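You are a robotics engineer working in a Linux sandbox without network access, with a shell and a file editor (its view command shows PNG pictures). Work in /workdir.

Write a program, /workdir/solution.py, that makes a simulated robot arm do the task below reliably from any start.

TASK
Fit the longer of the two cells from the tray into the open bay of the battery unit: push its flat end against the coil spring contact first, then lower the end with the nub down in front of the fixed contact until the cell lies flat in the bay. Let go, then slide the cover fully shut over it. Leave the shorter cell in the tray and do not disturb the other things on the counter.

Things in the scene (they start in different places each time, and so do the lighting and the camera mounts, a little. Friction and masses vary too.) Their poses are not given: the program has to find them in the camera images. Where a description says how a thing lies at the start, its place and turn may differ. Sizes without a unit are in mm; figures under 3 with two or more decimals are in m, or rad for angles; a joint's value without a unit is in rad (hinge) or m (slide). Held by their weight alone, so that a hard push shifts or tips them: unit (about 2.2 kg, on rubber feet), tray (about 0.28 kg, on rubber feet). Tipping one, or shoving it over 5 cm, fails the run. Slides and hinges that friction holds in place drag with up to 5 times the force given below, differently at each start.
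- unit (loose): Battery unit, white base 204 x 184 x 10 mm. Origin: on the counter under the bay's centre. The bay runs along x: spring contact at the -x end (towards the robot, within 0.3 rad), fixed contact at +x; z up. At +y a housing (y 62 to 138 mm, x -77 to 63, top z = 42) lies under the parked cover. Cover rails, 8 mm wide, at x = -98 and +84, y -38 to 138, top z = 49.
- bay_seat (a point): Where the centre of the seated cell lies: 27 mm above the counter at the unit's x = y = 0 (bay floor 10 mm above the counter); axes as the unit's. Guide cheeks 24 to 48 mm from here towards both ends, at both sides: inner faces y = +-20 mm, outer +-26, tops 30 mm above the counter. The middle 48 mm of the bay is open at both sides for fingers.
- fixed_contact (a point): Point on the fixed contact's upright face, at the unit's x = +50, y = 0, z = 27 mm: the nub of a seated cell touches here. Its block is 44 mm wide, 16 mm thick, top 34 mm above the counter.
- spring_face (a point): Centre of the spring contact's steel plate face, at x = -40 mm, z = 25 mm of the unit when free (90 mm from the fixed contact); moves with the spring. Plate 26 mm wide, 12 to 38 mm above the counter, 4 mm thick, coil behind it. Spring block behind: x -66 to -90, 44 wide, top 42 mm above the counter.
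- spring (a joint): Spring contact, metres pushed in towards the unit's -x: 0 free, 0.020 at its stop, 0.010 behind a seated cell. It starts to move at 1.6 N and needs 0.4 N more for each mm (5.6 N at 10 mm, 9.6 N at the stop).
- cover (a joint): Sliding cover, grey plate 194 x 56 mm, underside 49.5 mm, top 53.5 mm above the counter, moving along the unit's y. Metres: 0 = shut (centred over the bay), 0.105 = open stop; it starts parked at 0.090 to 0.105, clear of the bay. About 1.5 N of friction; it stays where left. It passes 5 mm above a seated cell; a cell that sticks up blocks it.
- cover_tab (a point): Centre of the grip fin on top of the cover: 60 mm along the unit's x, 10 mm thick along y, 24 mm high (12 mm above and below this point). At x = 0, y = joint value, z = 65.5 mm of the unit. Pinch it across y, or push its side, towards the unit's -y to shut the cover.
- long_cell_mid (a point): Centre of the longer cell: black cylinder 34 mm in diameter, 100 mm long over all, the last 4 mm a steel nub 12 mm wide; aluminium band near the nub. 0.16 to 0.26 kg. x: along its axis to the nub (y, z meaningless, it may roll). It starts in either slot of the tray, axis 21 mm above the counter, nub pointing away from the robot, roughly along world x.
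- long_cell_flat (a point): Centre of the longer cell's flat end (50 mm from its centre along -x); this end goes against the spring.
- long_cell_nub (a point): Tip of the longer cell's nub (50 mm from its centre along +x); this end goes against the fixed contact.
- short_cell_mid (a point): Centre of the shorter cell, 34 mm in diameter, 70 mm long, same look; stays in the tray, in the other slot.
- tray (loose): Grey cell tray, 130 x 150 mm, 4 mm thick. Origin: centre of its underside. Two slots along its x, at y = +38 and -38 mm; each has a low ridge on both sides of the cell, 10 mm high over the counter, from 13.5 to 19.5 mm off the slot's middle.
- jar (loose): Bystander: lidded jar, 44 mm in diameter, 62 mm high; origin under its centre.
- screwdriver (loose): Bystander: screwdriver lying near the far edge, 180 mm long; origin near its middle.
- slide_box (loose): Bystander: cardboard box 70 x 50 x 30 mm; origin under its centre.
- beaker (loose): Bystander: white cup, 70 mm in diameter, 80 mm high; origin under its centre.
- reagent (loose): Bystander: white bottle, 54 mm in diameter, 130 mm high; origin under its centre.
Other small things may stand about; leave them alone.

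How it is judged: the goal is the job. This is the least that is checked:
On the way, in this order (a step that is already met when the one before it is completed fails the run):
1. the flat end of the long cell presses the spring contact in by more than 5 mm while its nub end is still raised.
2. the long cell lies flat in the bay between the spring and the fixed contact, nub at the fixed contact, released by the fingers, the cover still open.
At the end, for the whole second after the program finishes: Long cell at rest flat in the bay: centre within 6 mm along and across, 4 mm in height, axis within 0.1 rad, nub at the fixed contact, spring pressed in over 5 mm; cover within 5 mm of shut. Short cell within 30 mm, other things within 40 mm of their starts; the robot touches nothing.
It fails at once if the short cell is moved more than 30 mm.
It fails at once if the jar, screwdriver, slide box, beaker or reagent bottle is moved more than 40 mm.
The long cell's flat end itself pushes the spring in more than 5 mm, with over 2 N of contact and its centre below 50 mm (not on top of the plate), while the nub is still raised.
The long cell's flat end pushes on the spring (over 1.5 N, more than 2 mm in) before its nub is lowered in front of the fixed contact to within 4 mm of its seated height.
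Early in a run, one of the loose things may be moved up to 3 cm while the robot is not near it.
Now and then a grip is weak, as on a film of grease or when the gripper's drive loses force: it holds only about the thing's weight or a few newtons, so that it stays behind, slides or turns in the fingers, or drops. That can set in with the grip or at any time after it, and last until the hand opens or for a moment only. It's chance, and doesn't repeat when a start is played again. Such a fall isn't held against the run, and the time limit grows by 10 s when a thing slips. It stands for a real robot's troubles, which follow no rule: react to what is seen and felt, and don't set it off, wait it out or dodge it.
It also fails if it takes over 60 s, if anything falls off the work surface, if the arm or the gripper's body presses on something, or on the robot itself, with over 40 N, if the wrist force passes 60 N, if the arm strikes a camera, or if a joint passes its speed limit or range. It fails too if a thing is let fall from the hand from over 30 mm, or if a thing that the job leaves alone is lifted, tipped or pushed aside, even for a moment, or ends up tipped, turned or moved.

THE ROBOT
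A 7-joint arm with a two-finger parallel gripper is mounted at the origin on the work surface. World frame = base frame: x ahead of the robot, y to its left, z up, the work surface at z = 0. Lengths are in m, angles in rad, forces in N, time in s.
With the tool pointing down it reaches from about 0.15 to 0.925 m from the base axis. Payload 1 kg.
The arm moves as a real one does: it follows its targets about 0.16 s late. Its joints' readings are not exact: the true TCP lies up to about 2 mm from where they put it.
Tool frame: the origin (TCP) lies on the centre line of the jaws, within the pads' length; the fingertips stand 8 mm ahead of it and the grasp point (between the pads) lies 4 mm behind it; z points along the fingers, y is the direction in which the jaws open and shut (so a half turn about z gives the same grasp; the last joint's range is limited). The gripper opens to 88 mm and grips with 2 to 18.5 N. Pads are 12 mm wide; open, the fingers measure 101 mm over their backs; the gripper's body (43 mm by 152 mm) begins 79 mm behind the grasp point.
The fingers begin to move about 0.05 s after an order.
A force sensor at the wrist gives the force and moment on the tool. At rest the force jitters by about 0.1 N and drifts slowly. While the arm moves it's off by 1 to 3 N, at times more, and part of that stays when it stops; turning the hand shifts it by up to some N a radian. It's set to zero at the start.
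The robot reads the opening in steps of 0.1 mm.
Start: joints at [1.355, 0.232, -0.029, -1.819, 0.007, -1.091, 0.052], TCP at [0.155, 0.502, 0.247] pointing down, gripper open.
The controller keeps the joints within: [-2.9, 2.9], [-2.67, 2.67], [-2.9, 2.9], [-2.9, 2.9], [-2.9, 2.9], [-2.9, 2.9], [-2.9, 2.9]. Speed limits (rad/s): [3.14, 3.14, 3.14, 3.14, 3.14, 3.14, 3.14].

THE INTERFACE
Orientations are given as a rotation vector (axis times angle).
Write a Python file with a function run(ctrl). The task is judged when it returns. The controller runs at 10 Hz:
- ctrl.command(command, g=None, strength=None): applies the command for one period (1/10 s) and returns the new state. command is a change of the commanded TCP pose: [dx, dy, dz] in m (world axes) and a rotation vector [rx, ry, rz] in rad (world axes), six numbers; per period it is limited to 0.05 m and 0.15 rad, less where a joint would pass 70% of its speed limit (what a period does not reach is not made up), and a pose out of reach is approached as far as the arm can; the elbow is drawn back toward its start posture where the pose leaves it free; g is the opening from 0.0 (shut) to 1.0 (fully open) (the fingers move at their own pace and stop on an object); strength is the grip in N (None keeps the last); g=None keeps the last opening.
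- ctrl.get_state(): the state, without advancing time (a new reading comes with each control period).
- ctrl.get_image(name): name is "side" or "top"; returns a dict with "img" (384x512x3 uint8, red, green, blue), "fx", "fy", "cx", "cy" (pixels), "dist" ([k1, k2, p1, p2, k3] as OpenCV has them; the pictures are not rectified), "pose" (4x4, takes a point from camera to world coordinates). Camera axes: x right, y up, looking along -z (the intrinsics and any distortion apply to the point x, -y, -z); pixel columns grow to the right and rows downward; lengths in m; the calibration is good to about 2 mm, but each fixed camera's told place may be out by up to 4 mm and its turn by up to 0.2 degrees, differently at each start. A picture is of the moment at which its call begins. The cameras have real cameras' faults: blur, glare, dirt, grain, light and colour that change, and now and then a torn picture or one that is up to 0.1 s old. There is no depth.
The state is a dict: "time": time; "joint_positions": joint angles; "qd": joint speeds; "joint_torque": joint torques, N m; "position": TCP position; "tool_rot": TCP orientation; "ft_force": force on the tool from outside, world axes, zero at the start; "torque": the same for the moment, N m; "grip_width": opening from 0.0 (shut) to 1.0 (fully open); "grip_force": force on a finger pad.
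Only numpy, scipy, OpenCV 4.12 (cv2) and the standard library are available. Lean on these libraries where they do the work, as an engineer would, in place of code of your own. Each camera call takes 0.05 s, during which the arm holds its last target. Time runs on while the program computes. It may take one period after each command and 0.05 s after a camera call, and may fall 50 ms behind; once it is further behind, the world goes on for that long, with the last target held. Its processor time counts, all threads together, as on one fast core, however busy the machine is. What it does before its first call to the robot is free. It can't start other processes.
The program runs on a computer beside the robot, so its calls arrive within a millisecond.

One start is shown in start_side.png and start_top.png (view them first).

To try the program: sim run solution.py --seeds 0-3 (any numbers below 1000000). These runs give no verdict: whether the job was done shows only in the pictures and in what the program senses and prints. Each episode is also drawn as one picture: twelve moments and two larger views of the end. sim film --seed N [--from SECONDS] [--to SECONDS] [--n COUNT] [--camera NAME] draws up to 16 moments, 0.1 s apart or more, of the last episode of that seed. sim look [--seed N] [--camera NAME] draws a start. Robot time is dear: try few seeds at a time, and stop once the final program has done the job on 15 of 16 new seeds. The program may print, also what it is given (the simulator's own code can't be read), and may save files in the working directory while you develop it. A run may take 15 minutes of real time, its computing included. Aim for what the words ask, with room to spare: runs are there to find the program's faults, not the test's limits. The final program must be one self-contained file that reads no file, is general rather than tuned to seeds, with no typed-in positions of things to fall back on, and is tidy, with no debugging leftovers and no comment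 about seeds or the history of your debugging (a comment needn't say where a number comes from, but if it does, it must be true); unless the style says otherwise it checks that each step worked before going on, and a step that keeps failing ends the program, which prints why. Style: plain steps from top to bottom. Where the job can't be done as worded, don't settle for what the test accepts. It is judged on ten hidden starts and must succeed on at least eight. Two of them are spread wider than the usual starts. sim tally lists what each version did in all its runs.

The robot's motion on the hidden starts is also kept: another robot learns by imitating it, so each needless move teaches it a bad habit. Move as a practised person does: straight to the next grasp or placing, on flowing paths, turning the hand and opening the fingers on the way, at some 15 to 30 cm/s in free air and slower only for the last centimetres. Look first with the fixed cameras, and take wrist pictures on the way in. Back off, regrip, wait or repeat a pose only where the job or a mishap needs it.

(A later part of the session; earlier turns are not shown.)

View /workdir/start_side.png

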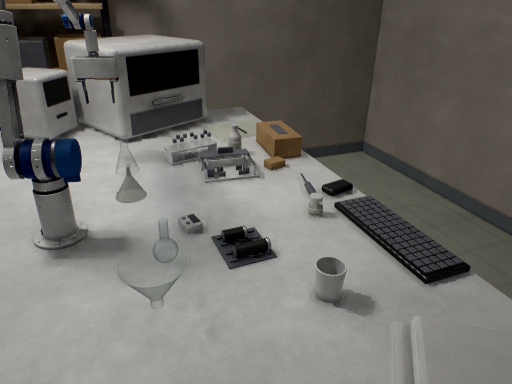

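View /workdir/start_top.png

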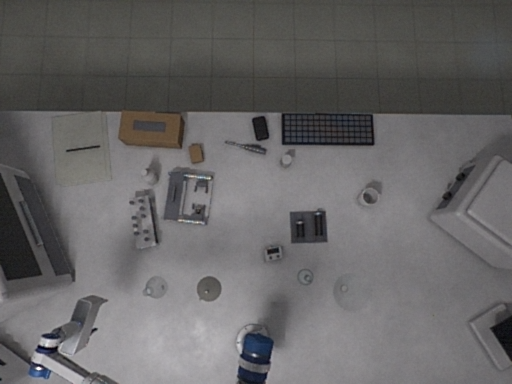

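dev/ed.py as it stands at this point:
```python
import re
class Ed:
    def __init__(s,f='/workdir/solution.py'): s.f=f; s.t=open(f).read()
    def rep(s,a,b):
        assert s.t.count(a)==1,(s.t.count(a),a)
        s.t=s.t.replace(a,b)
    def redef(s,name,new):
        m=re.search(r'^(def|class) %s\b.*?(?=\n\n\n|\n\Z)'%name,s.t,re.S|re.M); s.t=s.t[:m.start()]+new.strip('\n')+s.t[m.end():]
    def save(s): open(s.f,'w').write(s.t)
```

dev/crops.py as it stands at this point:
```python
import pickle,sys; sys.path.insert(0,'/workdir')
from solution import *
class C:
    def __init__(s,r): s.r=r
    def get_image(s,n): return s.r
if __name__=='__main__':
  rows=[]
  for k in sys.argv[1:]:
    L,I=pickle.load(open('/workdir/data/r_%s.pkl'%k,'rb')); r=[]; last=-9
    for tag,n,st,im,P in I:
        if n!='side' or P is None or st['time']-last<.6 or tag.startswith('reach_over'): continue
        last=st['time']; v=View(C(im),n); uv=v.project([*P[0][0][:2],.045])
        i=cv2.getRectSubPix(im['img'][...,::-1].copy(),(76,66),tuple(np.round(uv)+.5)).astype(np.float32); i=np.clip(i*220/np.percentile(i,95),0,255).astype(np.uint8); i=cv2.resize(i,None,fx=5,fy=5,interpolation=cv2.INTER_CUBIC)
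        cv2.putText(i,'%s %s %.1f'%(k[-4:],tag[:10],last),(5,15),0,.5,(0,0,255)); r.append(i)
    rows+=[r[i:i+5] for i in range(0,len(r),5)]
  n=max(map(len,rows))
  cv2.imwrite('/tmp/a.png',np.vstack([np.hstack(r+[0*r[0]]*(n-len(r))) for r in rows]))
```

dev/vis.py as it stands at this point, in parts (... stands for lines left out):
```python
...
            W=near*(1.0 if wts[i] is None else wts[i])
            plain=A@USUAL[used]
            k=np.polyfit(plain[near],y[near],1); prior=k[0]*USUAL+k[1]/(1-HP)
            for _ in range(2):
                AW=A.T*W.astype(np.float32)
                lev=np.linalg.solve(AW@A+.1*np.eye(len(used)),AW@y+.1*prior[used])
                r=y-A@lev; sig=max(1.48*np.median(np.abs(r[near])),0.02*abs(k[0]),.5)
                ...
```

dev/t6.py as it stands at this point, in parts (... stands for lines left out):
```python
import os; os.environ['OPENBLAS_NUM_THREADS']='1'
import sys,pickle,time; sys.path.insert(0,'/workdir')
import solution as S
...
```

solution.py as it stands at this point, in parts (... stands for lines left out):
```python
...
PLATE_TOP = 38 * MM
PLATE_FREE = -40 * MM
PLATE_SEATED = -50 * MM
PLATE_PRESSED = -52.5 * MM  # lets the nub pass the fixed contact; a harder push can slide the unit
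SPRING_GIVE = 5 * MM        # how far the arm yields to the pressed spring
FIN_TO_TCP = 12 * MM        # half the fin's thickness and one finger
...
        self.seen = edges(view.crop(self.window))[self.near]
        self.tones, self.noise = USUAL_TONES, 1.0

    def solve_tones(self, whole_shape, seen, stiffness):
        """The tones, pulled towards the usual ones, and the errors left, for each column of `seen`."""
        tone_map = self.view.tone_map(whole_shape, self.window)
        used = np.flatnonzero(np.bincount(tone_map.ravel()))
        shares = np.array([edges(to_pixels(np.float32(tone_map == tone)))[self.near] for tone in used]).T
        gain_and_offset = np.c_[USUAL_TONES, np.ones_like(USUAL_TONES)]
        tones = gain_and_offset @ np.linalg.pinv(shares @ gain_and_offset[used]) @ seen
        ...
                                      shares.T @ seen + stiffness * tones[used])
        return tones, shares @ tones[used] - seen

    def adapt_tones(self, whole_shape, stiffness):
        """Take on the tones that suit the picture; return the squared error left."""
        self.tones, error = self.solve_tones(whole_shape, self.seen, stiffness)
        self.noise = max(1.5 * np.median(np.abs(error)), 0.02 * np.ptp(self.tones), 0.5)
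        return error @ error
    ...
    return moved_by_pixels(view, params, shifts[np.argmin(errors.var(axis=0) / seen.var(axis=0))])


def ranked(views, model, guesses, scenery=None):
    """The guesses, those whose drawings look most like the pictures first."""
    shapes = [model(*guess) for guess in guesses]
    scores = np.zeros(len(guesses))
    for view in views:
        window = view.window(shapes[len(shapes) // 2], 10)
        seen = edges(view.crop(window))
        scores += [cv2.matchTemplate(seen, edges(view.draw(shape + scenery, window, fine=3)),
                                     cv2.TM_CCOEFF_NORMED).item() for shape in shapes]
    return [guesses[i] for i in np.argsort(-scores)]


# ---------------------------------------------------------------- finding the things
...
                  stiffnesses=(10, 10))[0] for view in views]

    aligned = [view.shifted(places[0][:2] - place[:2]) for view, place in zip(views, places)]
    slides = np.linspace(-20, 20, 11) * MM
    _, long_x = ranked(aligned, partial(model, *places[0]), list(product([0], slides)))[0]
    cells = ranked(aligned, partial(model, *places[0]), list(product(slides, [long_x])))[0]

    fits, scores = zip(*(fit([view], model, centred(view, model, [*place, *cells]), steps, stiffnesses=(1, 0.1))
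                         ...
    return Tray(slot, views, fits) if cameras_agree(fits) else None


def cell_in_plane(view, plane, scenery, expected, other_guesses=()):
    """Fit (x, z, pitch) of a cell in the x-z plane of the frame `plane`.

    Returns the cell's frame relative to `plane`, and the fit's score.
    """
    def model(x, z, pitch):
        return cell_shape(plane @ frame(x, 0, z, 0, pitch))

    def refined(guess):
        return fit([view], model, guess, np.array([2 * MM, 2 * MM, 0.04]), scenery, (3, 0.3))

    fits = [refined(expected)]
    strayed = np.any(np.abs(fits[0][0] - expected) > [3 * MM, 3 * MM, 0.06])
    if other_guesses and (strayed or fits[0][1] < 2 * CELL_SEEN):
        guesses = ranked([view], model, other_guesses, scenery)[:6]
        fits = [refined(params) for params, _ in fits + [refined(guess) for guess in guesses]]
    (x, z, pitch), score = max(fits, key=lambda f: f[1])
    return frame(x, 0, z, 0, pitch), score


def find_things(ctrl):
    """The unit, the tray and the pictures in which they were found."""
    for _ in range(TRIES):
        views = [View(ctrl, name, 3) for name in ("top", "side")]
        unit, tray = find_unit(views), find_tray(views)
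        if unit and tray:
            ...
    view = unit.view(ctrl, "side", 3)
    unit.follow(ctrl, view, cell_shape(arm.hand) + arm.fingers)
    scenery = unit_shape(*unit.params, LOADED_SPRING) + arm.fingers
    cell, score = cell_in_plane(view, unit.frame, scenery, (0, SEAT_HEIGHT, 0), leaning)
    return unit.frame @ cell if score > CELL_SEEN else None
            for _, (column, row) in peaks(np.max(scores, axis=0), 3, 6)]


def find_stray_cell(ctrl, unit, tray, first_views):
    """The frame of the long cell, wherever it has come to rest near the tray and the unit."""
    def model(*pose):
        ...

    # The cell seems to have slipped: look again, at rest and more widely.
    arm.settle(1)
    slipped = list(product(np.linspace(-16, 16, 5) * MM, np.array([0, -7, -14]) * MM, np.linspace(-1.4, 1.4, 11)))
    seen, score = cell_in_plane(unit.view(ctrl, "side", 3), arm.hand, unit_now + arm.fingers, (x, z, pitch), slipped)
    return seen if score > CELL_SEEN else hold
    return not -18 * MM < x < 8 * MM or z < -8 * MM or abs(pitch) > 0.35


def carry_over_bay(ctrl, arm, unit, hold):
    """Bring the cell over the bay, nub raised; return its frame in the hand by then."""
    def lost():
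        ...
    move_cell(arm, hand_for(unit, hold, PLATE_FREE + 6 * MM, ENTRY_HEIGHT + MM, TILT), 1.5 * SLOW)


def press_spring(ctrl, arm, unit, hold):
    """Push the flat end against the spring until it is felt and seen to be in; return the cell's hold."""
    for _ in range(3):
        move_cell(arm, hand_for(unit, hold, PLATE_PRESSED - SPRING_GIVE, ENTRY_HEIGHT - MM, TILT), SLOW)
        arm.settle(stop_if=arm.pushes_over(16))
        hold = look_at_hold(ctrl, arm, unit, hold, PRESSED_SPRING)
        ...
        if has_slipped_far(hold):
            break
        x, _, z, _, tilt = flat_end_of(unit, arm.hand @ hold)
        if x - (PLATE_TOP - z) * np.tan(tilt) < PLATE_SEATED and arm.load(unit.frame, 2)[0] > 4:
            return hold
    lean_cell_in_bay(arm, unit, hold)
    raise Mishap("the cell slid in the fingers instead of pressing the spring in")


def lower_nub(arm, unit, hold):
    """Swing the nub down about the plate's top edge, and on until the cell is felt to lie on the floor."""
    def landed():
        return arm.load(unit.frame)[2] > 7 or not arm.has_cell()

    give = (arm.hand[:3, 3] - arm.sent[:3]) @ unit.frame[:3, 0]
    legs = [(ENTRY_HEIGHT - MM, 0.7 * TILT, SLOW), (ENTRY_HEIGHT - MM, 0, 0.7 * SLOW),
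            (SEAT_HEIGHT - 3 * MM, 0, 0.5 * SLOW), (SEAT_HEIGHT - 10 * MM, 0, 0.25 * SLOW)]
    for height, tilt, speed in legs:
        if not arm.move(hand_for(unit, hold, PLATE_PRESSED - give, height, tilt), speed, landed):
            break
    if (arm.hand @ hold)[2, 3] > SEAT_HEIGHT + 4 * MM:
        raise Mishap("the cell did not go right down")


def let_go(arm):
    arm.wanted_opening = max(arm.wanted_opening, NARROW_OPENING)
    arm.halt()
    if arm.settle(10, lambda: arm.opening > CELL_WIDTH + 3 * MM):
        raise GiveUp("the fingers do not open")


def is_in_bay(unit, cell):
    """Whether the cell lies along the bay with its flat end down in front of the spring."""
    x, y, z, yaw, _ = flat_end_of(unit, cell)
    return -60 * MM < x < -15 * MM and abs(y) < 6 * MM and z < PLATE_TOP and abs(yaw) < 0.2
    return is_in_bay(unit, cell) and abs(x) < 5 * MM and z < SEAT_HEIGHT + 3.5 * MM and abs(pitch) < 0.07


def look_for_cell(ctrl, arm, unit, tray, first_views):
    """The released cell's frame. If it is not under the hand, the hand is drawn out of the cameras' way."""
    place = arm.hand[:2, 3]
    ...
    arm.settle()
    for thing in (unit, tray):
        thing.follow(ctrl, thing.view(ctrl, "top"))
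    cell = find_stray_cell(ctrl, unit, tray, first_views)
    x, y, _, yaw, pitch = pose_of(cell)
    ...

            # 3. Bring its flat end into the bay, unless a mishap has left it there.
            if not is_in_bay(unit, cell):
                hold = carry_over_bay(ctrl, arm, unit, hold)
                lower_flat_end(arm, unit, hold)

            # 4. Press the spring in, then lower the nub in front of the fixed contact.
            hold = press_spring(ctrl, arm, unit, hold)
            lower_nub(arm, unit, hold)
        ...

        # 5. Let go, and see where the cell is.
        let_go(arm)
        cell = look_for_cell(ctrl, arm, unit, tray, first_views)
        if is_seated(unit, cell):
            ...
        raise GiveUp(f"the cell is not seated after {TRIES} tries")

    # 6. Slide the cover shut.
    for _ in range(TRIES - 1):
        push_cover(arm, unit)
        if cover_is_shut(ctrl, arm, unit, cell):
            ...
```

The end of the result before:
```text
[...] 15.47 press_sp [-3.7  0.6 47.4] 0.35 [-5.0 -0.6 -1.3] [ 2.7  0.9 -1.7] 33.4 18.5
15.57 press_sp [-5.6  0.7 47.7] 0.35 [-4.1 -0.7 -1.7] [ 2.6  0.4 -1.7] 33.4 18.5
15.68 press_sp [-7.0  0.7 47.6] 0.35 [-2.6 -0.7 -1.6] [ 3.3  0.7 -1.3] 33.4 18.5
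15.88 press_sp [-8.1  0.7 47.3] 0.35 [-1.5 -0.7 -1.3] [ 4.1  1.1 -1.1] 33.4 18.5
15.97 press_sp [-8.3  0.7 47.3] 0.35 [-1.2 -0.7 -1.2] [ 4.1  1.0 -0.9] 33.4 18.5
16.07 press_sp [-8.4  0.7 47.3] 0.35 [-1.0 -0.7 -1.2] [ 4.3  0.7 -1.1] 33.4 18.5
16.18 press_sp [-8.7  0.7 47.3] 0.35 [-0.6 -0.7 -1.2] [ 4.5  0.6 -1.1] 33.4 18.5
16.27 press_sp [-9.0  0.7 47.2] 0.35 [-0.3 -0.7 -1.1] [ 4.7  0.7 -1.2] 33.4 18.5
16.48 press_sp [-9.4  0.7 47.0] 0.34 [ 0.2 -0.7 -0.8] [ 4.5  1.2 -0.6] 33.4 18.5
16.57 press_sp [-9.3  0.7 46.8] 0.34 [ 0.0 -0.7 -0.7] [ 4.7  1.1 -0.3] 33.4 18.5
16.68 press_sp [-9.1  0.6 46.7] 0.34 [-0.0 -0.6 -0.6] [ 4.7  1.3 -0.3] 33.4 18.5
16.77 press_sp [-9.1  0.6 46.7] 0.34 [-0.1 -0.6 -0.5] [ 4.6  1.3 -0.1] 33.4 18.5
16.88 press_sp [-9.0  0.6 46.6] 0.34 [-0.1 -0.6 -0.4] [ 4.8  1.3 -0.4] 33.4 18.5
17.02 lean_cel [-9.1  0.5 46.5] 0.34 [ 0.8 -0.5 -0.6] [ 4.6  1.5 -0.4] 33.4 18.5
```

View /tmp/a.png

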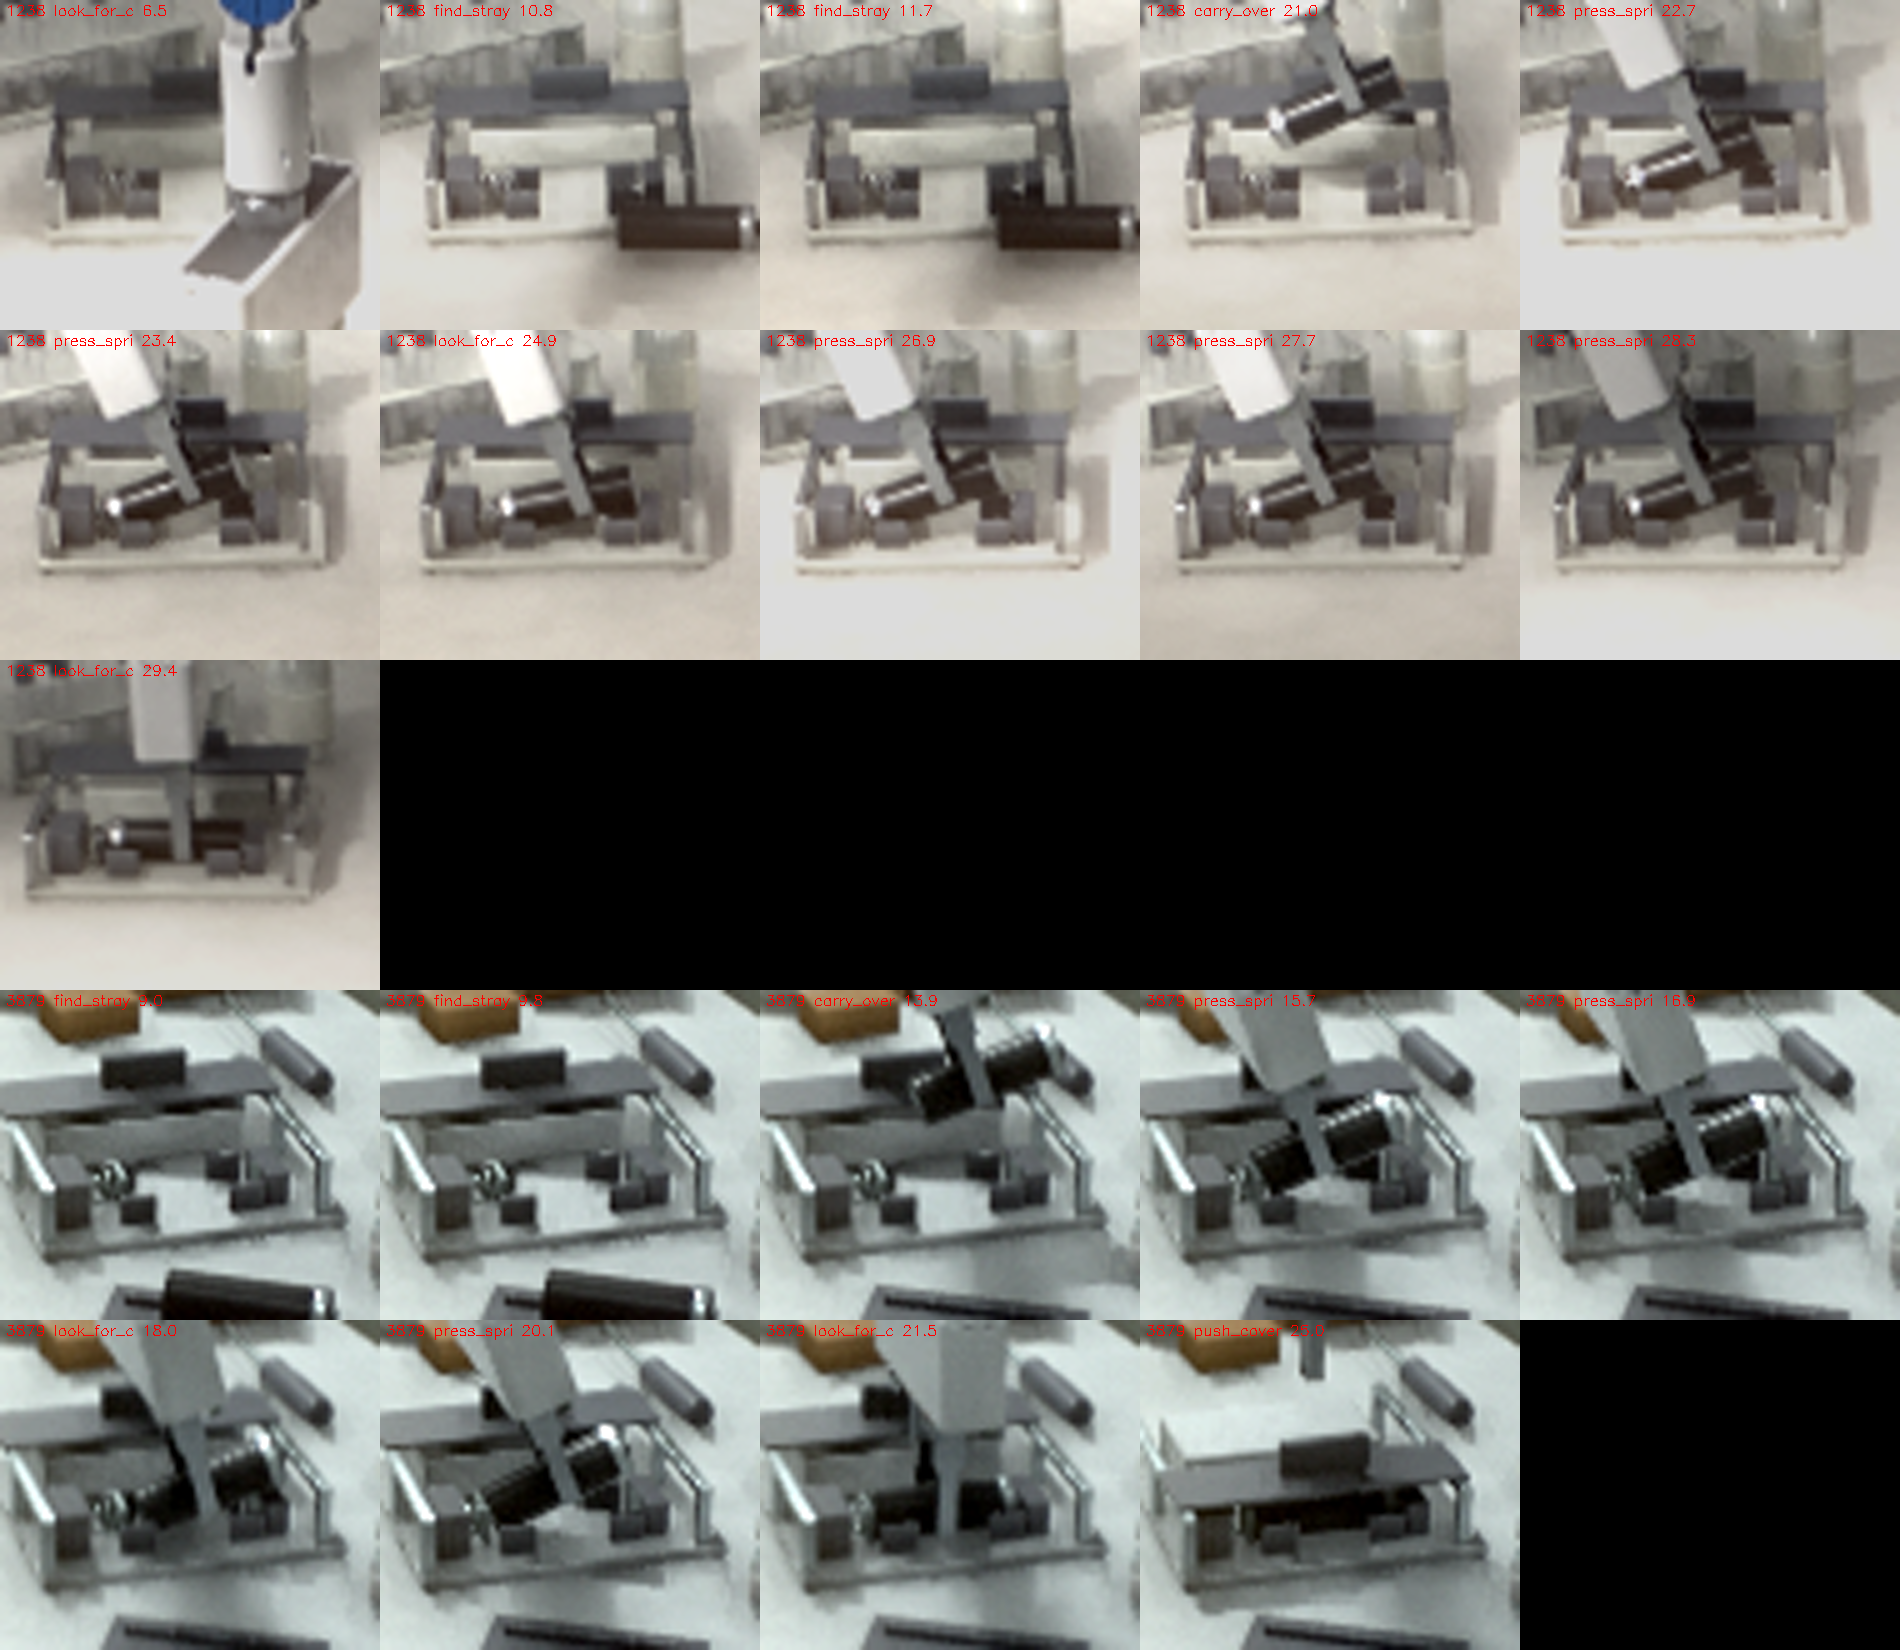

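```bash
cd /workdir/dev; python3 - <<'E'
from ed import *
e=Ed()
e.redef('ranked','''
def ranked(views, model, guesses, scenery=None):
    """The guesses, those whose drawings explain the pictures best first."""
    shapes = [model(*guess) for guess in guesses]
    spread = join(*shapes[::max(1, len(shapes) // 8)], shapes[-1])
    misfit = 0
    for view in views:
        comparison = Comparison(view, spread, scenery)
        misfit += np.log([comparison.adapt_tones(shape + scenery, 10, fine=3) for shape in shapes])
    return [guesses[i] for i in np.argsort(misfit)]
''')
e.rep("def solve_tones(self, whole_shape, seen, stiffness):","def solve_tones(self, whole_shape, seen, stiffness, fine=FINE):")
e.rep("tone_map = self.view.tone_map(whole_shape, self.window)","tone_map = self.view.tone_map(whole_shape, self.window, fine)")
e.rep("np.float32(tone_map == tone)))[self.near]","np.float32(tone_map == tone), fine))[self.near]")
e.rep("def adapt_tones(self, whole_shape, stiffness):","def adapt_tones(self, whole_shape, stiffness, fine=FINE):")
e.rep("self.solve_tones(whole_shape, self.seen, stiffness)","self.solve_tones(whole_shape, self.seen, stiffness, fine)")
e.redef('cell_in_plane','''
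def cell_in_plane(view, plane, scenery, expected, other_guesses=()):
    """Fit (x, z, pitch) of a cell in the x-z plane of the frame `plane`.

    Returns the cell's frame relative to `plane`, and the fit's score.
    """
    def model(x, z, pitch):
        return cell_shape(plane @ frame(x, 0, z, 0, pitch))

    def refined(guess):
        axis = np.array([np.cos(guess[2]), np.sin(guess[2]), 0])
        start = ranked([view], model, [guess + slide * axis for slide in SLIDES], scenery)[0]
        return fit([view], model, start, steps, scenery, (3, 1))

    steps = np.array([2 * MM, 2 * MM, 0.04])
    params, score = refined(expected)
    strayed = np.any(np.abs(params - expected) > [3.5 * MM, 3.5 * MM, 0.06])
    if other_guesses and (strayed or score < 1.5 * CELL_SEEN):
        rivals = [fit([view], model, guess, steps, scenery, (10, 3))[0]
                  for guess in ranked([view], model, other_guesses, scenery)[:4]]
        params, score = refined(ranked([view], model, [params] + rivals, scenery)[0])
    x, z, pitch = params
    return frame(x, 0, z, 0, pitch), score
''')
e.rep("FINE = 5   ","SLIDES = np.linspace(-16, 16, 9) * MM   # places tried along a cell's axis, where a fit alone can stick\nFINE = 5   ")
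e.rep("    slides = np.linspace(-20, 20, 11) * MM\n","")
e.rep("product([0], slides)","product([0], SLIDES)"); e.rep("product(slides, [long_x])","product(SLIDES, [long_x])")
e.rep("product(np.linspace(-16, 16, 5) * MM, np.array([0, -7, -14]) * MM, np.linspace(-1.4, 1.4, 11))","product([-12 * MM, 0, 12 * MM], [0, -7 * MM, -14 * MM], np.linspace(-1.4, 1.4, 11))")
e.redef('find_stray_cell','''
def stray_cell_pose(views, guesses, scenery):
    """The pose of the cell near the best of the guesses, its nub at either end, and the fit's score."""
    def model(*pose):
        return cell_shape(frame(*pose))

    steps = np.array([2 * MM, 2 * MM, 2 * MM, 0.04, 0.04])
    fits = [fit(views, model, guess, steps, scenery, (10, 10))[0] for guess in guesses]
    best = frame(*ranked(views, model, fits, scenery)[0])
    variants = [pose_of(best @ frame(slide, yaw=turn)) for turn in (0, np.pi) for slide in SLIDES]
    return fit(views, model, ranked(views, model, variants, scenery)[0], steps, scenery, (10, 3, 1))


def find_stray_cell(ctrl, unit, tray, first_views):
    """The frame of the long cell, wherever it has come to rest near the tray and the unit."""
    def look():
        return [View(ctrl, name, 3).shifted((unit.camera_shift[name] + tray.camera_shift[name]) / 2)
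                for name in ("top", "side")]

    scenery = unit_shape(*unit.params) + tray.model(*tray.params, with_long_cell=False)
    places = [unit.params[:2], tray.params[:2]]
    usual = [pose_of(tray.long_cell), pose_of(unit.frame @ frame(z=SEAT_HEIGHT))]
    views = look()
    for _ in range(TRIES):
        darkness = [newly_dark(view, first, (unit, tray)) for view, first in zip(views, first_views)]
        bars = dark_bars(views, darkness, np.min(places, 0) - 0.2, np.max(places, 0) + 0.2)
        pose, score = stray_cell_pose(views, usual + bars, scenery)
        views = look()
        if score > CELL_SEEN:
            again, _ = stray_cell_pose(views, [pose], scenery)
            if np.linalg.norm(again[:3] - pose[:3]) < 3 * MM and np.cos(again[3] - pose[3]) > 0.99:
                return frame(*again)
    raise GiveUp("the long cell is not to be seen at rest anywhere")
''')
e.rep("PLATE_PRESSED = -52.5 * MM  #","PLATE_PRESSED = -52 * MM    #")
e.rep("TRIES = 4","TRIES = 5")
e.rep("for _ in range(TRIES - 1):","for _ in range(3):")
e.rep("""    for _ in range(3):
        move_cell(arm, hand_for(unit, hold, PLATE_PRESSED -""","""    for _ in range(2):
        move_cell(arm, hand_for(unit, hold, PLATE_PRESSED -""")
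e.rep("""        if x - (PLATE_TOP - z) * np.tan(tilt) < PLATE_SEATED and arm.load(unit.frame, 2)[0] > 4:""","""        plate = x - (PLATE_TOP - z) * np.tan(tilt)
        if plate < PLATE_PRESSED + 4 * MM and arm.load(unit.frame, 2)[0] > 3.5:""")
e.rep("the cell slid in the fingers instead of pressing the spring in","the spring did not go in far enough")
e.redef('lower_nub','''
def lower_nub(arm, unit, hold):
    """Swing the nub down about the plate's top edge, and on until the cell is felt to lie on the floor.

    If the nub lands on top of the fixed contact, the spring is pressed a little further.
    """
    def landed():
        return arm.load(unit.frame)[2] > 7 or not arm.has_cell()

    give = (arm.hand[:3, 3] - arm.sent[:3]) @ unit.frame[:3, 0]
    descent = [(ENTRY_HEIGHT - MM, 0.7 * SLOW), (SEAT_HEIGHT - 3 * MM, 0.5 * SLOW),
               (SEAT_HEIGHT - 10 * MM, 0.25 * SLOW)]
    for further in (0, 2.5 * MM, 5 * MM):
        plate = PLATE_PRESSED - give - further
        arm.move(hand_for(unit, hold, plate, ENTRY_HEIGHT - MM, 0.7 * TILT), SLOW, arm.pushes_over(25))
        for height, speed in descent:
            if not arm.move(hand_for(unit, hold, plate, height, 0), speed, landed):
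                break
        if not arm.has_cell():
            raise Mishap("the cell slipped out in the bay")
        if (arm.hand @ hold)[2, 3] < SEAT_HEIGHT + 4.5 * MM:
            return
    raise Mishap("the nub did not go down in front of the fixed contact")
''')
e.save()
E
cat > t7.py <<'E'
import os; os.environ['OPENBLAS_NUM_THREADS']='1'
import glob,time,types
from crops import *
import solution as S
cv2.setNumThreads(1)
np.set_printoptions(precision=1,suppress=True,linewidth=220,floatmode='fixed')
class Q:
    def __init__(s,I): s.I=list(I)
    def get_image(s,n):
        for i,e in enumerate(s.I):
            if e[1]==n: s.I.append(s.I.pop(i)); return e[3]
def setp(things,P):
    for t,(p,c) in zip(things,P): t.params=p.copy(); t.camera_shift=c
if __name__=='__main__':
 for f in sorted(glob.glob('../data/r_*.pkl'),key=os.path.getmtime)[int(sys.argv[1]):]:
    L,I=pickle.load(open(f,'rb')); u,t,fv=find_things(Q(I[:6])); print(f); last=-9
    for tag,n,st,im,P in I:
        if n!='side' or P is None or st['time']-last<.6 or tag not in('carry_over_bay','press_spring','insert_cell','look_for_cell','let_go'): continue
        last=st['time']; setp((u,t),P); arm=Arm(types.SimpleNamespace(get_state=lambda:st))
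        if np.linalg.norm(arm.hand[:2,3]-u.params[:2])>.04: continue
        v=u.view(C(im),'side'); w=v.window(u.model(*u.params),14); sc=cv2.matchTemplate(edges(v.crop(w)),edges(u.looks['side'][0]),cv2.TM_CCOEFF_NORMED); pk=[round(a,2) for a,_ in peaks(sc,2,2)]
        t0=time.process_time(); u.follow(C(im),v,cell_shape(arm.hand)+arm.fingers); o=[]
        if tag in('look_for_cell','let_go'):
            c,s=cell_in_plane(v,u.frame,unit_shape(*u.params,LOADED_SPRING)+arm.fingers,(0,.027,0)); t1=time.process_time(); o.append('%s %.2f'%(pose_of(c)[[0,2,4]]*1e3,s)); c=cell_in_bay(C(im),arm,u); o.append(str(None if c is None else pose_of(u.local(c))[[0,2,4]]*1e3))
        else:
          for k,x in enumerate(((0,0,0),(-.009,.002,.05),(.007,-.002,-.05))):
            c,s=cell_in_plane(v,arm.hand,unit_shape(*u.params,FREE_SPRING if tag[0]=='c' else PRESSED_SPRING)+arm.fingers,x); o.append('%s %.2f'%(pose_of(c)[[0,2,4]]*1e3,s))
            if k==0: t1=time.process_time()
        print('  %.1f'%last,tag[:8],pk,'%.2f'%(t1-t0),*o)
    J=[e for e in I if e[0]=='find_stray_cell']
    if J:
        setp((u,t),J[0][4]); t0=time.process_time(); print('  stray',pose_of(find_stray_cell(Q(J[:12]),u,t,fv))*1e3,time.process_time()-t0)
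E
python3 t7.py 0; python3 t6.py | cut -c1-125
```

```text
../data/r_3960485.pkl
  7.8 carry_ov [0.76, 0.21] 0.08 [ -0.7  -1.8 -30.0] 0.43 [ -0.7  -1.7 -32.5] 0.42 [ -0.7  -1.6 -30.2] 0.43
  9.7 insert_c [0.68, 0.19] 0.08 [-0.5 -1.7 27.5] 0.28 [-0.5 -1.6 33.7] 0.28 [-0.5 -1.6 35.5] 0.29
  11.2 let_go [0.62, 0.17] 0.08 [  1.5  25.4 -11.4] 0.33 [  1.5  25.4 -11.4]
../data/r_3827861.pkl
  7.4 carry_ov [0.68, 0.23] 0.07 [-1.6 -0.8 -3.4] 0.37 [-1.2 -0.3 -5.7] 0.33 [ -1.1  -1.2 -17.4] 0.36
  9.5 insert_c [0.59, 0.22] 0.07 [ 0.3 -0.7 -1.6] 0.51 [ 0.6 -0.2 28.4] 0.44 [ 0.0 -0.6  3.7] 0.52
  11.0 let_go [0.56, 0.24] 0.07 [-0.3 28.2  4.9] 0.32 [-0.3 28.2  4.9]
../data/r_3731099.pkl
  7.8 carry_ov [0.71, 0.25] 0.07 [ -1.2  -0.8 -39.7] 0.45 [ -1.2  -0.3 -26.4] 0.44 [ -1.0  -1.6 -50.1] 0.46
  9.6 insert_c [0.61, 0.19] 0.08 [ -1.7  -0.7 -11.9] 0.49 [-2.1  1.1 46.6] 0.43 [-1.6 -0.7 -4.5] 0.50
  11.1 let_go [0.61, 0.24] 0.07 [-0.0 27.0  5.9] 0.36 [-0.0 27.0  5.9]
../data/r_4100758.pkl
  7.5 carry_ov [0.52, 0.34] 0.08 [ -1.1   0.5 -16.2] 0.49 [ -1.1   0.5 -13.3] 0.48 [ -1.0  -1.5 -49.8] 0.45
  9.2 press_sp [0.44, 0.32] 0.07 [-1.2  0.0 33.4] 0.49 [-1.1  0.4 50.0] 0.49 [-1.0  0.2 44.9] 0.49
  10.8 look_for [0.47, 0.32] 0.07 [-1.5 27.9  1.8] 0.57 [-1.5 27.9  1.8]
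../data/r_3820248.pkl
  8.5 carry_ov [0.64, 0.23] 0.07 [-0.0 -0.0  8.7] 0.52 [-0.1  0.6  4.9] 0.48 [-0.3 -0.5 -0.5] 0.48
  10.2 press_sp [0.55, 0.18] 0.08 [-0.3  1.2 11.8] 0.47 [-0.2  2.5 11.1] 0.49 [-0.1  0.5 22.2] 0.45
  11.7 look_for [0.5, 0.23] 0.06 [-0.0 28.1 19.5] 0.45 [-0.0 28.1 19.5]
../data/r_3737559.pkl
  7.3 carry_ov [0.63, 0.29] 0.07 [  0.4  -1.2 -46.4] 0.54 [  0.4  -1.0 -34.3] 0.50 [  0.3  -1.4 -56.2] 0.54
  9.1 press_sp [0.53, 0.33] 0.07 [ 1.2  0.7 39.7] 0.38 [ 1.3  2.1 21.3] 0.39 [ 1.1  0.1 33.6] 0.37
  10.4 look_for [0.47, 0.26] 0.07 [-1.8 26.0 -5.8] 0.52 [-1.8 26.0 -5.8]
../data/r_3704090.pkl
  8.2 carry_ov [0.6, 0.29] 0.08 [ -3.4  -0.7 -49.6] 0.54 [ -3.3  -0.6 -46.6] 0.53 [ -3.5  -0.8 -53.5] 0.54
  10.2 press_sp [0.55, 0.3] 0.08 [-1.3  1.7  4.1] 0.46 [-1.4  1.4 -4.3] 0.46 [ -2.0   1.0 -33.6] 0.47
  11.5 look_for [0.5, 0.27] 0.07 [  1.8  27.3 -32.5] 0.46 [  1.8  27.3 -32.5]
../data/r_4040686.pkl
  7.8 carry_ov [0.7, 0.3] 0.08 [ -0.2  -2.1 -14.2] 0.55 [ -0.2  -2.0 -15.8] 0.54 [  0.1  -2.3 -21.9] 0.56
  9.6 press_sp [0.6, 0.26] 0.08 [-0.5 -1.8 56.9] 0.49 [-0.6 -1.4 80.6] 0.43 [-0.5 -2.3 31.3] 0.49
  11.0 look_for [0.56, 0.31] 0.08 [-0.9 25.9  1.6] 0.46 [-0.9 25.9  1.6]
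../data/r_3811712.pkl
  9.3 carry_ov [0.54, 0.29] 0.08 [ -2.8  -1.6 -27.6] 0.35 [ -2.9  -1.8 -19.0] 0.35 [ -3.0  -1.5 -42.2] 0.36
  11.7 press_sp [0.51, 0.28] 0.08 [-2.1 -0.2  4.5] 0.28 [-2.8  0.1 18.0] 0.26 [-2.2 -0.3 11.2] 0.27
  13.1 look_for [0.44, 0.22] 0.12 [ 0.7 27.0 -6.8] 0.24 [ 0.7 27.0 -8.4]
../data/r_4087266.pkl
  7.3 carry_ov [0.65, 0.26] 0.08 [ -0.9  -0.0 -31.8] 0.59 [ -0.9   0.2 -18.5] 0.55 [ -1.0  -0.2 -30.3] 0.59
  9.0 press_sp [0.56, 0.29] 0.07 [  9.6  -2.5 -42.2] 0.39 [-0.4 -0.7  8.3] 0.20 [   9.1   -4.6 -144.6] 0.50
  10.4 look_for [0.55, 0.3] 0.08 [ 14.6  24.6 113.1] 0.12 [ 11.6  41.3 284.4]
  12.6 press_sp [0.56, 0.31] 0.09 [ 0.7 -1.9  6.3] 0.47 [ 1.0 -1.1 66.7] 0.41 [  0.2  -2.5 -18.6] 0.45
  13.7 look_for [0.53, 0.31] 0.07 [-0.4 26.4  0.8] 0.31 [-0.4 26.4  0.8]
../data/r_3801238.pkl
  21.0 carry_ov [0.54, 0.2] 0.07 [-2.0 -1.2 31.2] 0.63 [-2.0 -0.9 38.9] 0.58 [-2.1 -1.3 22.8] 0.61
  22.7 press_sp [0.49, 0.17] 0.10 [-15.7  -0.8 -10.4] 0.58 [-25.4  -0.4  -7.9] 0.54 [ -1.6  -1.2 -23.4] 0.56
  23.4 press_sp [0.44, 0.19] 0.07 [ -3.0  -0.8 -17.6] 0.47 [-25.5  -0.4 -13.6] 0.47 [ -3.1  -1.2 -24.1] 0.48
  24.9 look_for [0.39, 0.2] 0.06 [10.6 26.0 37.7] 0.22 [  9.8  41.2 172.3]
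  26.9 press_sp [0.39, 0.22] 0.12 [  1.3  -0.3 -14.9] 0.55 [-25.1   0.1   9.7] 0.45 [  0.9  -0.5 -19.1] 0.53
  27.7 press_sp [0.34, 0.2] 0.10 [ 0.6 -0.1 -8.9] 0.53 [-25.6   0.3  -1.7] 0.45 [  0.6  -0.2 -10.6] 0.52
  28.3 press_sp [0.32, 0.2] 0.10 [-8.7 -0.3 -8.4] 0.51 [-25.8   0.1   4.9] 0.45 [  0.1  -0.4 -12.8] 0.49
  29.4 look_for [0.22, 0.21] 0.03 [ 0.1 27.1 -3.1] 0.30 [ 0.1 27.1 -3.1]
  stray [ 553.5   98.8   20.1 -395.2    5.9] 0.6489476889999999
../data/r_4063879.pkl
  13.9 carry_ov [0.5, 0.27] 0.08 [ 12.6  -0.8 -19.2] 0.43 [  2.0  -1.0 -28.4] 0.30 [ 12.3  -1.7 -34.1] 0.41
  15.7 press_sp [0.43, 0.24] 0.09 [ 12.3  -1.8 -54.5] 0.41 [ 1.4  1.2 43.6] 0.18 [ 12.5  -1.6 -49.8] 0.44
  16.9 press_sp [0.41, 0.23] 0.07 [ 11.8  -1.4 -75.6] 0.46 [-0.3  1.2 54.7] 0.18 [ 12.0  -1.4 -71.2] 0.48
  18.0 look_for [0.4, 0.26] 0.07 [ 8.4 27.2 -3.6] 0.13 [ 19.6  41.0 285.8]
  20.1 press_sp [0.39, 0.21] 0.08 [  0.4   0.0 -11.7] 0.61 [ 0.3  1.2 53.9] 0.51 [ 0.0  0.3 -6.2] 0.56
  21.5 look_for [0.42, 0.22] 0.07 [ -0.2  27.5 -20.6] 0.43 [ -0.2  27.5 -20.6]
  stray [ 619.2 -198.1   20.1 -633.2   -5.5] 0.6295667180000013
0 0.13 0.47 0.03 -0.038 [ -0.1  -0.7 -11.7  -2.   -0.2  -0.4  -0.9] [0.4 7. ] [45.1 54.2 81.3 71.4 55.7 45.3] [ 0.1  0.6  0. 
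1 0.14 0.47 0.03 0.038 [-1.1 -1.1  0.8  0.5  0.6  0.5  0.1] [-4.6  0.8] [38.7 51.7 90.4 75.  73.5 54.9] [-0.1  0.1  0.   0.  
2 0.13 0.46 0.02 -0.038 [-0.3 -0.3 -5.5 -0.9  6.3 -0.2 -0.3] [-6.  -2.1] [39.7 60.4 66.3 68.7 47.1 44.6] [-0.1 -0.3  0.  -0.1
3 0.12 0.46 0.02 -0.038 [-0.2  0.2 -2.1 -3.3  1.1 -1.3 -2.3] [ 5.2 -2.2] [39.2 58.4 73.7 60.9 71.2 46.1] [ 0.1 -0.1 -0.1 -0.2
4 0.12 0.47 0.03 0.038 [-0.3 -0.5 -0.1 -0.9  7.2  1.   1.2] [-2.8  7.2] [38.8 52.1 90.2 77.1 63.7 58.2] [-0.3 -0.1 -0.   0.  
5 0.14 0.49 0.03 -0.038 [-0.8 -0.6  0.1  0.6  6.   0.8  0.4] [-11.4  -1.6] [41.1 52.7 89.3 70.8 74.1 54.4] [-0.1  0.3 -0.2 -0
6 0.13 0.47 0.03 -0.038 [ 0.6 -0.2  2.2 -1.8  2.7  0.5 -1.1] [  2.9 -13.6] [53.2 54.1 86.5 72.8 80.2 58. ] [-0.1  0.6 -0.   0
7 0.14 0.51 0.03 0.038 [ 0.1 -0.1 -0.1 -1.6  2.7 -0.2 -0.5] [-4.8  8. ] [67.7 60.7 87.  64.1 61.8 55.3] [ 0.2 -0.1 -0.1 -0.1 
8 0.14 0.48 0.03 -0.038 [ 0.2 -0.3 -3.2 -2.4  3.6  0.7  0.9] [-10.3  -8.3] [36.8 56.7 86.1 83.9 63.3 60. ] [ 0.1  0.1  0.1 -0
9 0.13 0.50 0.03 -0.038 [-1.3 -0.9 -0.   3.3 -1.3 -2.5 -2.3] [-13.2 -13.1] [27.4 49.7 67.2 67.4 49.2 51.9] [ 0.1  0.2 -0.   0
10 0.14 0.49 0.02 0.038 [-0.  -0.4  4.  -0.6 -4.4  0.5 -0.3] [ 1.3 -2.7] [48.7 56.  85.1 73.3 79.  64.1] [-0.2  0.   0.  -0. 
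11 0.12 0.52 0.03 0.038 [-0.7  0.2  0.4  3.5  5.6  0.5  1.1] [ 3.7 10.1] [40.8 55.4 77.2 69.6 65.9 47.7] [-0.1  0.3 -0.  -0. 
12 0.13 0.48 0.03 0.038 [-0.4  0.9  1.8  3.1 14.6  0.3  2.8] [-9.3 10.3] [47.7 47.9 60.1 55.4 44.4 48. ] [-0.2 -0.7 -0.  -0.2
13 0.12 0.48 0.03 0.038 [-0.2 -0.3  1.7 -2.7 -3.6  1.3  0.7] [-10.4   8.9] [45.2 53.2 85.5 79.7 66.  51.2] [-0.1 -0.   0.3  0
14 0.15 0.47 0.03 0.038 [ 0.3 -0.2 -3.4 -0.5 -0.7 -0.1 -0.5] [ 3.4 -1. ] [44.4 53.4 86.8 78.2 82.4 68. ] [ 0.   0.6  0.1  0.1
15 0.13 0.48 0.03 0.038 [-0.  -0.5 -6.2 -0.6  1.6 -0.4 -0.4] [ 1.4 -1.3] [47.  65.4 87.  77.7 84.  62.3] [ 0.   0.7  0.1 -0.1
16 0.13 0.49 0.03 0.038 [-0.7  0.5 -0.9 -2.6  8.5 -2.3 -2. ] [ -8.8 -11.2] [45.  57.1 79.4 75.7 55.3 61.3] [-0.   0.3 -0.1 -0
17 0.13 0.47 0.03 0.038 [-0.9 -0.5 -2.1 -2.2  1.1 -0.5 -0.8] [-10.4   4.9] [34.7 50.3 72.3 63.5 51.2 52.1] [ 0.  -0.  -0.  -0
18 0.12 0.52 0.03 0.038 [-0.7 -0.5  3.1  1.9  0.6  1.1  0.1] [ 8.9 -1.4] [34.6 55.6 85.4 70.1 77.5 57.6] [-0.1 -0.3  0.  -0. 
19 0.15 0.52 0.03 0.038 [ 0.3 -0.5 -0.4  0.4  1.7  0.4  0. ] [-2.6 -4.7] [58.6 53.5 78.7 81.1 67.2 69.4] [ 0.1  0.9  0.  -0. 
20 0.14 0.47 0.03 -0.038 [-0.6  0.1  0.7 -2.1  7.5 -0.2 -0.9] [ 3.6 -6. ] [42.1 63.2 88.9 78.9 85.1 62.7] [-0.5  1.1 -0.1 -0.
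21 0.13 0.52 0.03 -0.038 [-0.2 -1.8 -4.8  0.   0.3 -0.4 -0.4] [10.9 11.2] [56.7 61.6 75.2 59.1 59.  40.6] [ 0.4  1.4  0.   0.
22 0.13 0.50 0.03 0.038 [-1.4 -0.4 -2.   0.6 -4.6 -2.5 -3.5] [ -1.6 -12. ] [57.7 59.7 87.2 46.2 82.7 38. ] [-0.   0.5 -0.   0
23 0.12 0.47 0.03 0.038 [-0.3 -0.2 -2.1 -1.2  7.2  0.3  0.4] [-10.3   5.3] [62.9 60.9 88.1 79.2 58.8 52. ] [ 0.   0.  -0.   0
[-0.4 -0.3 -1.2 -0.5  2.7 -0.1 -0.3] [0.5 0.5 3.3 1.9 4.4 1.1 1.3]
```

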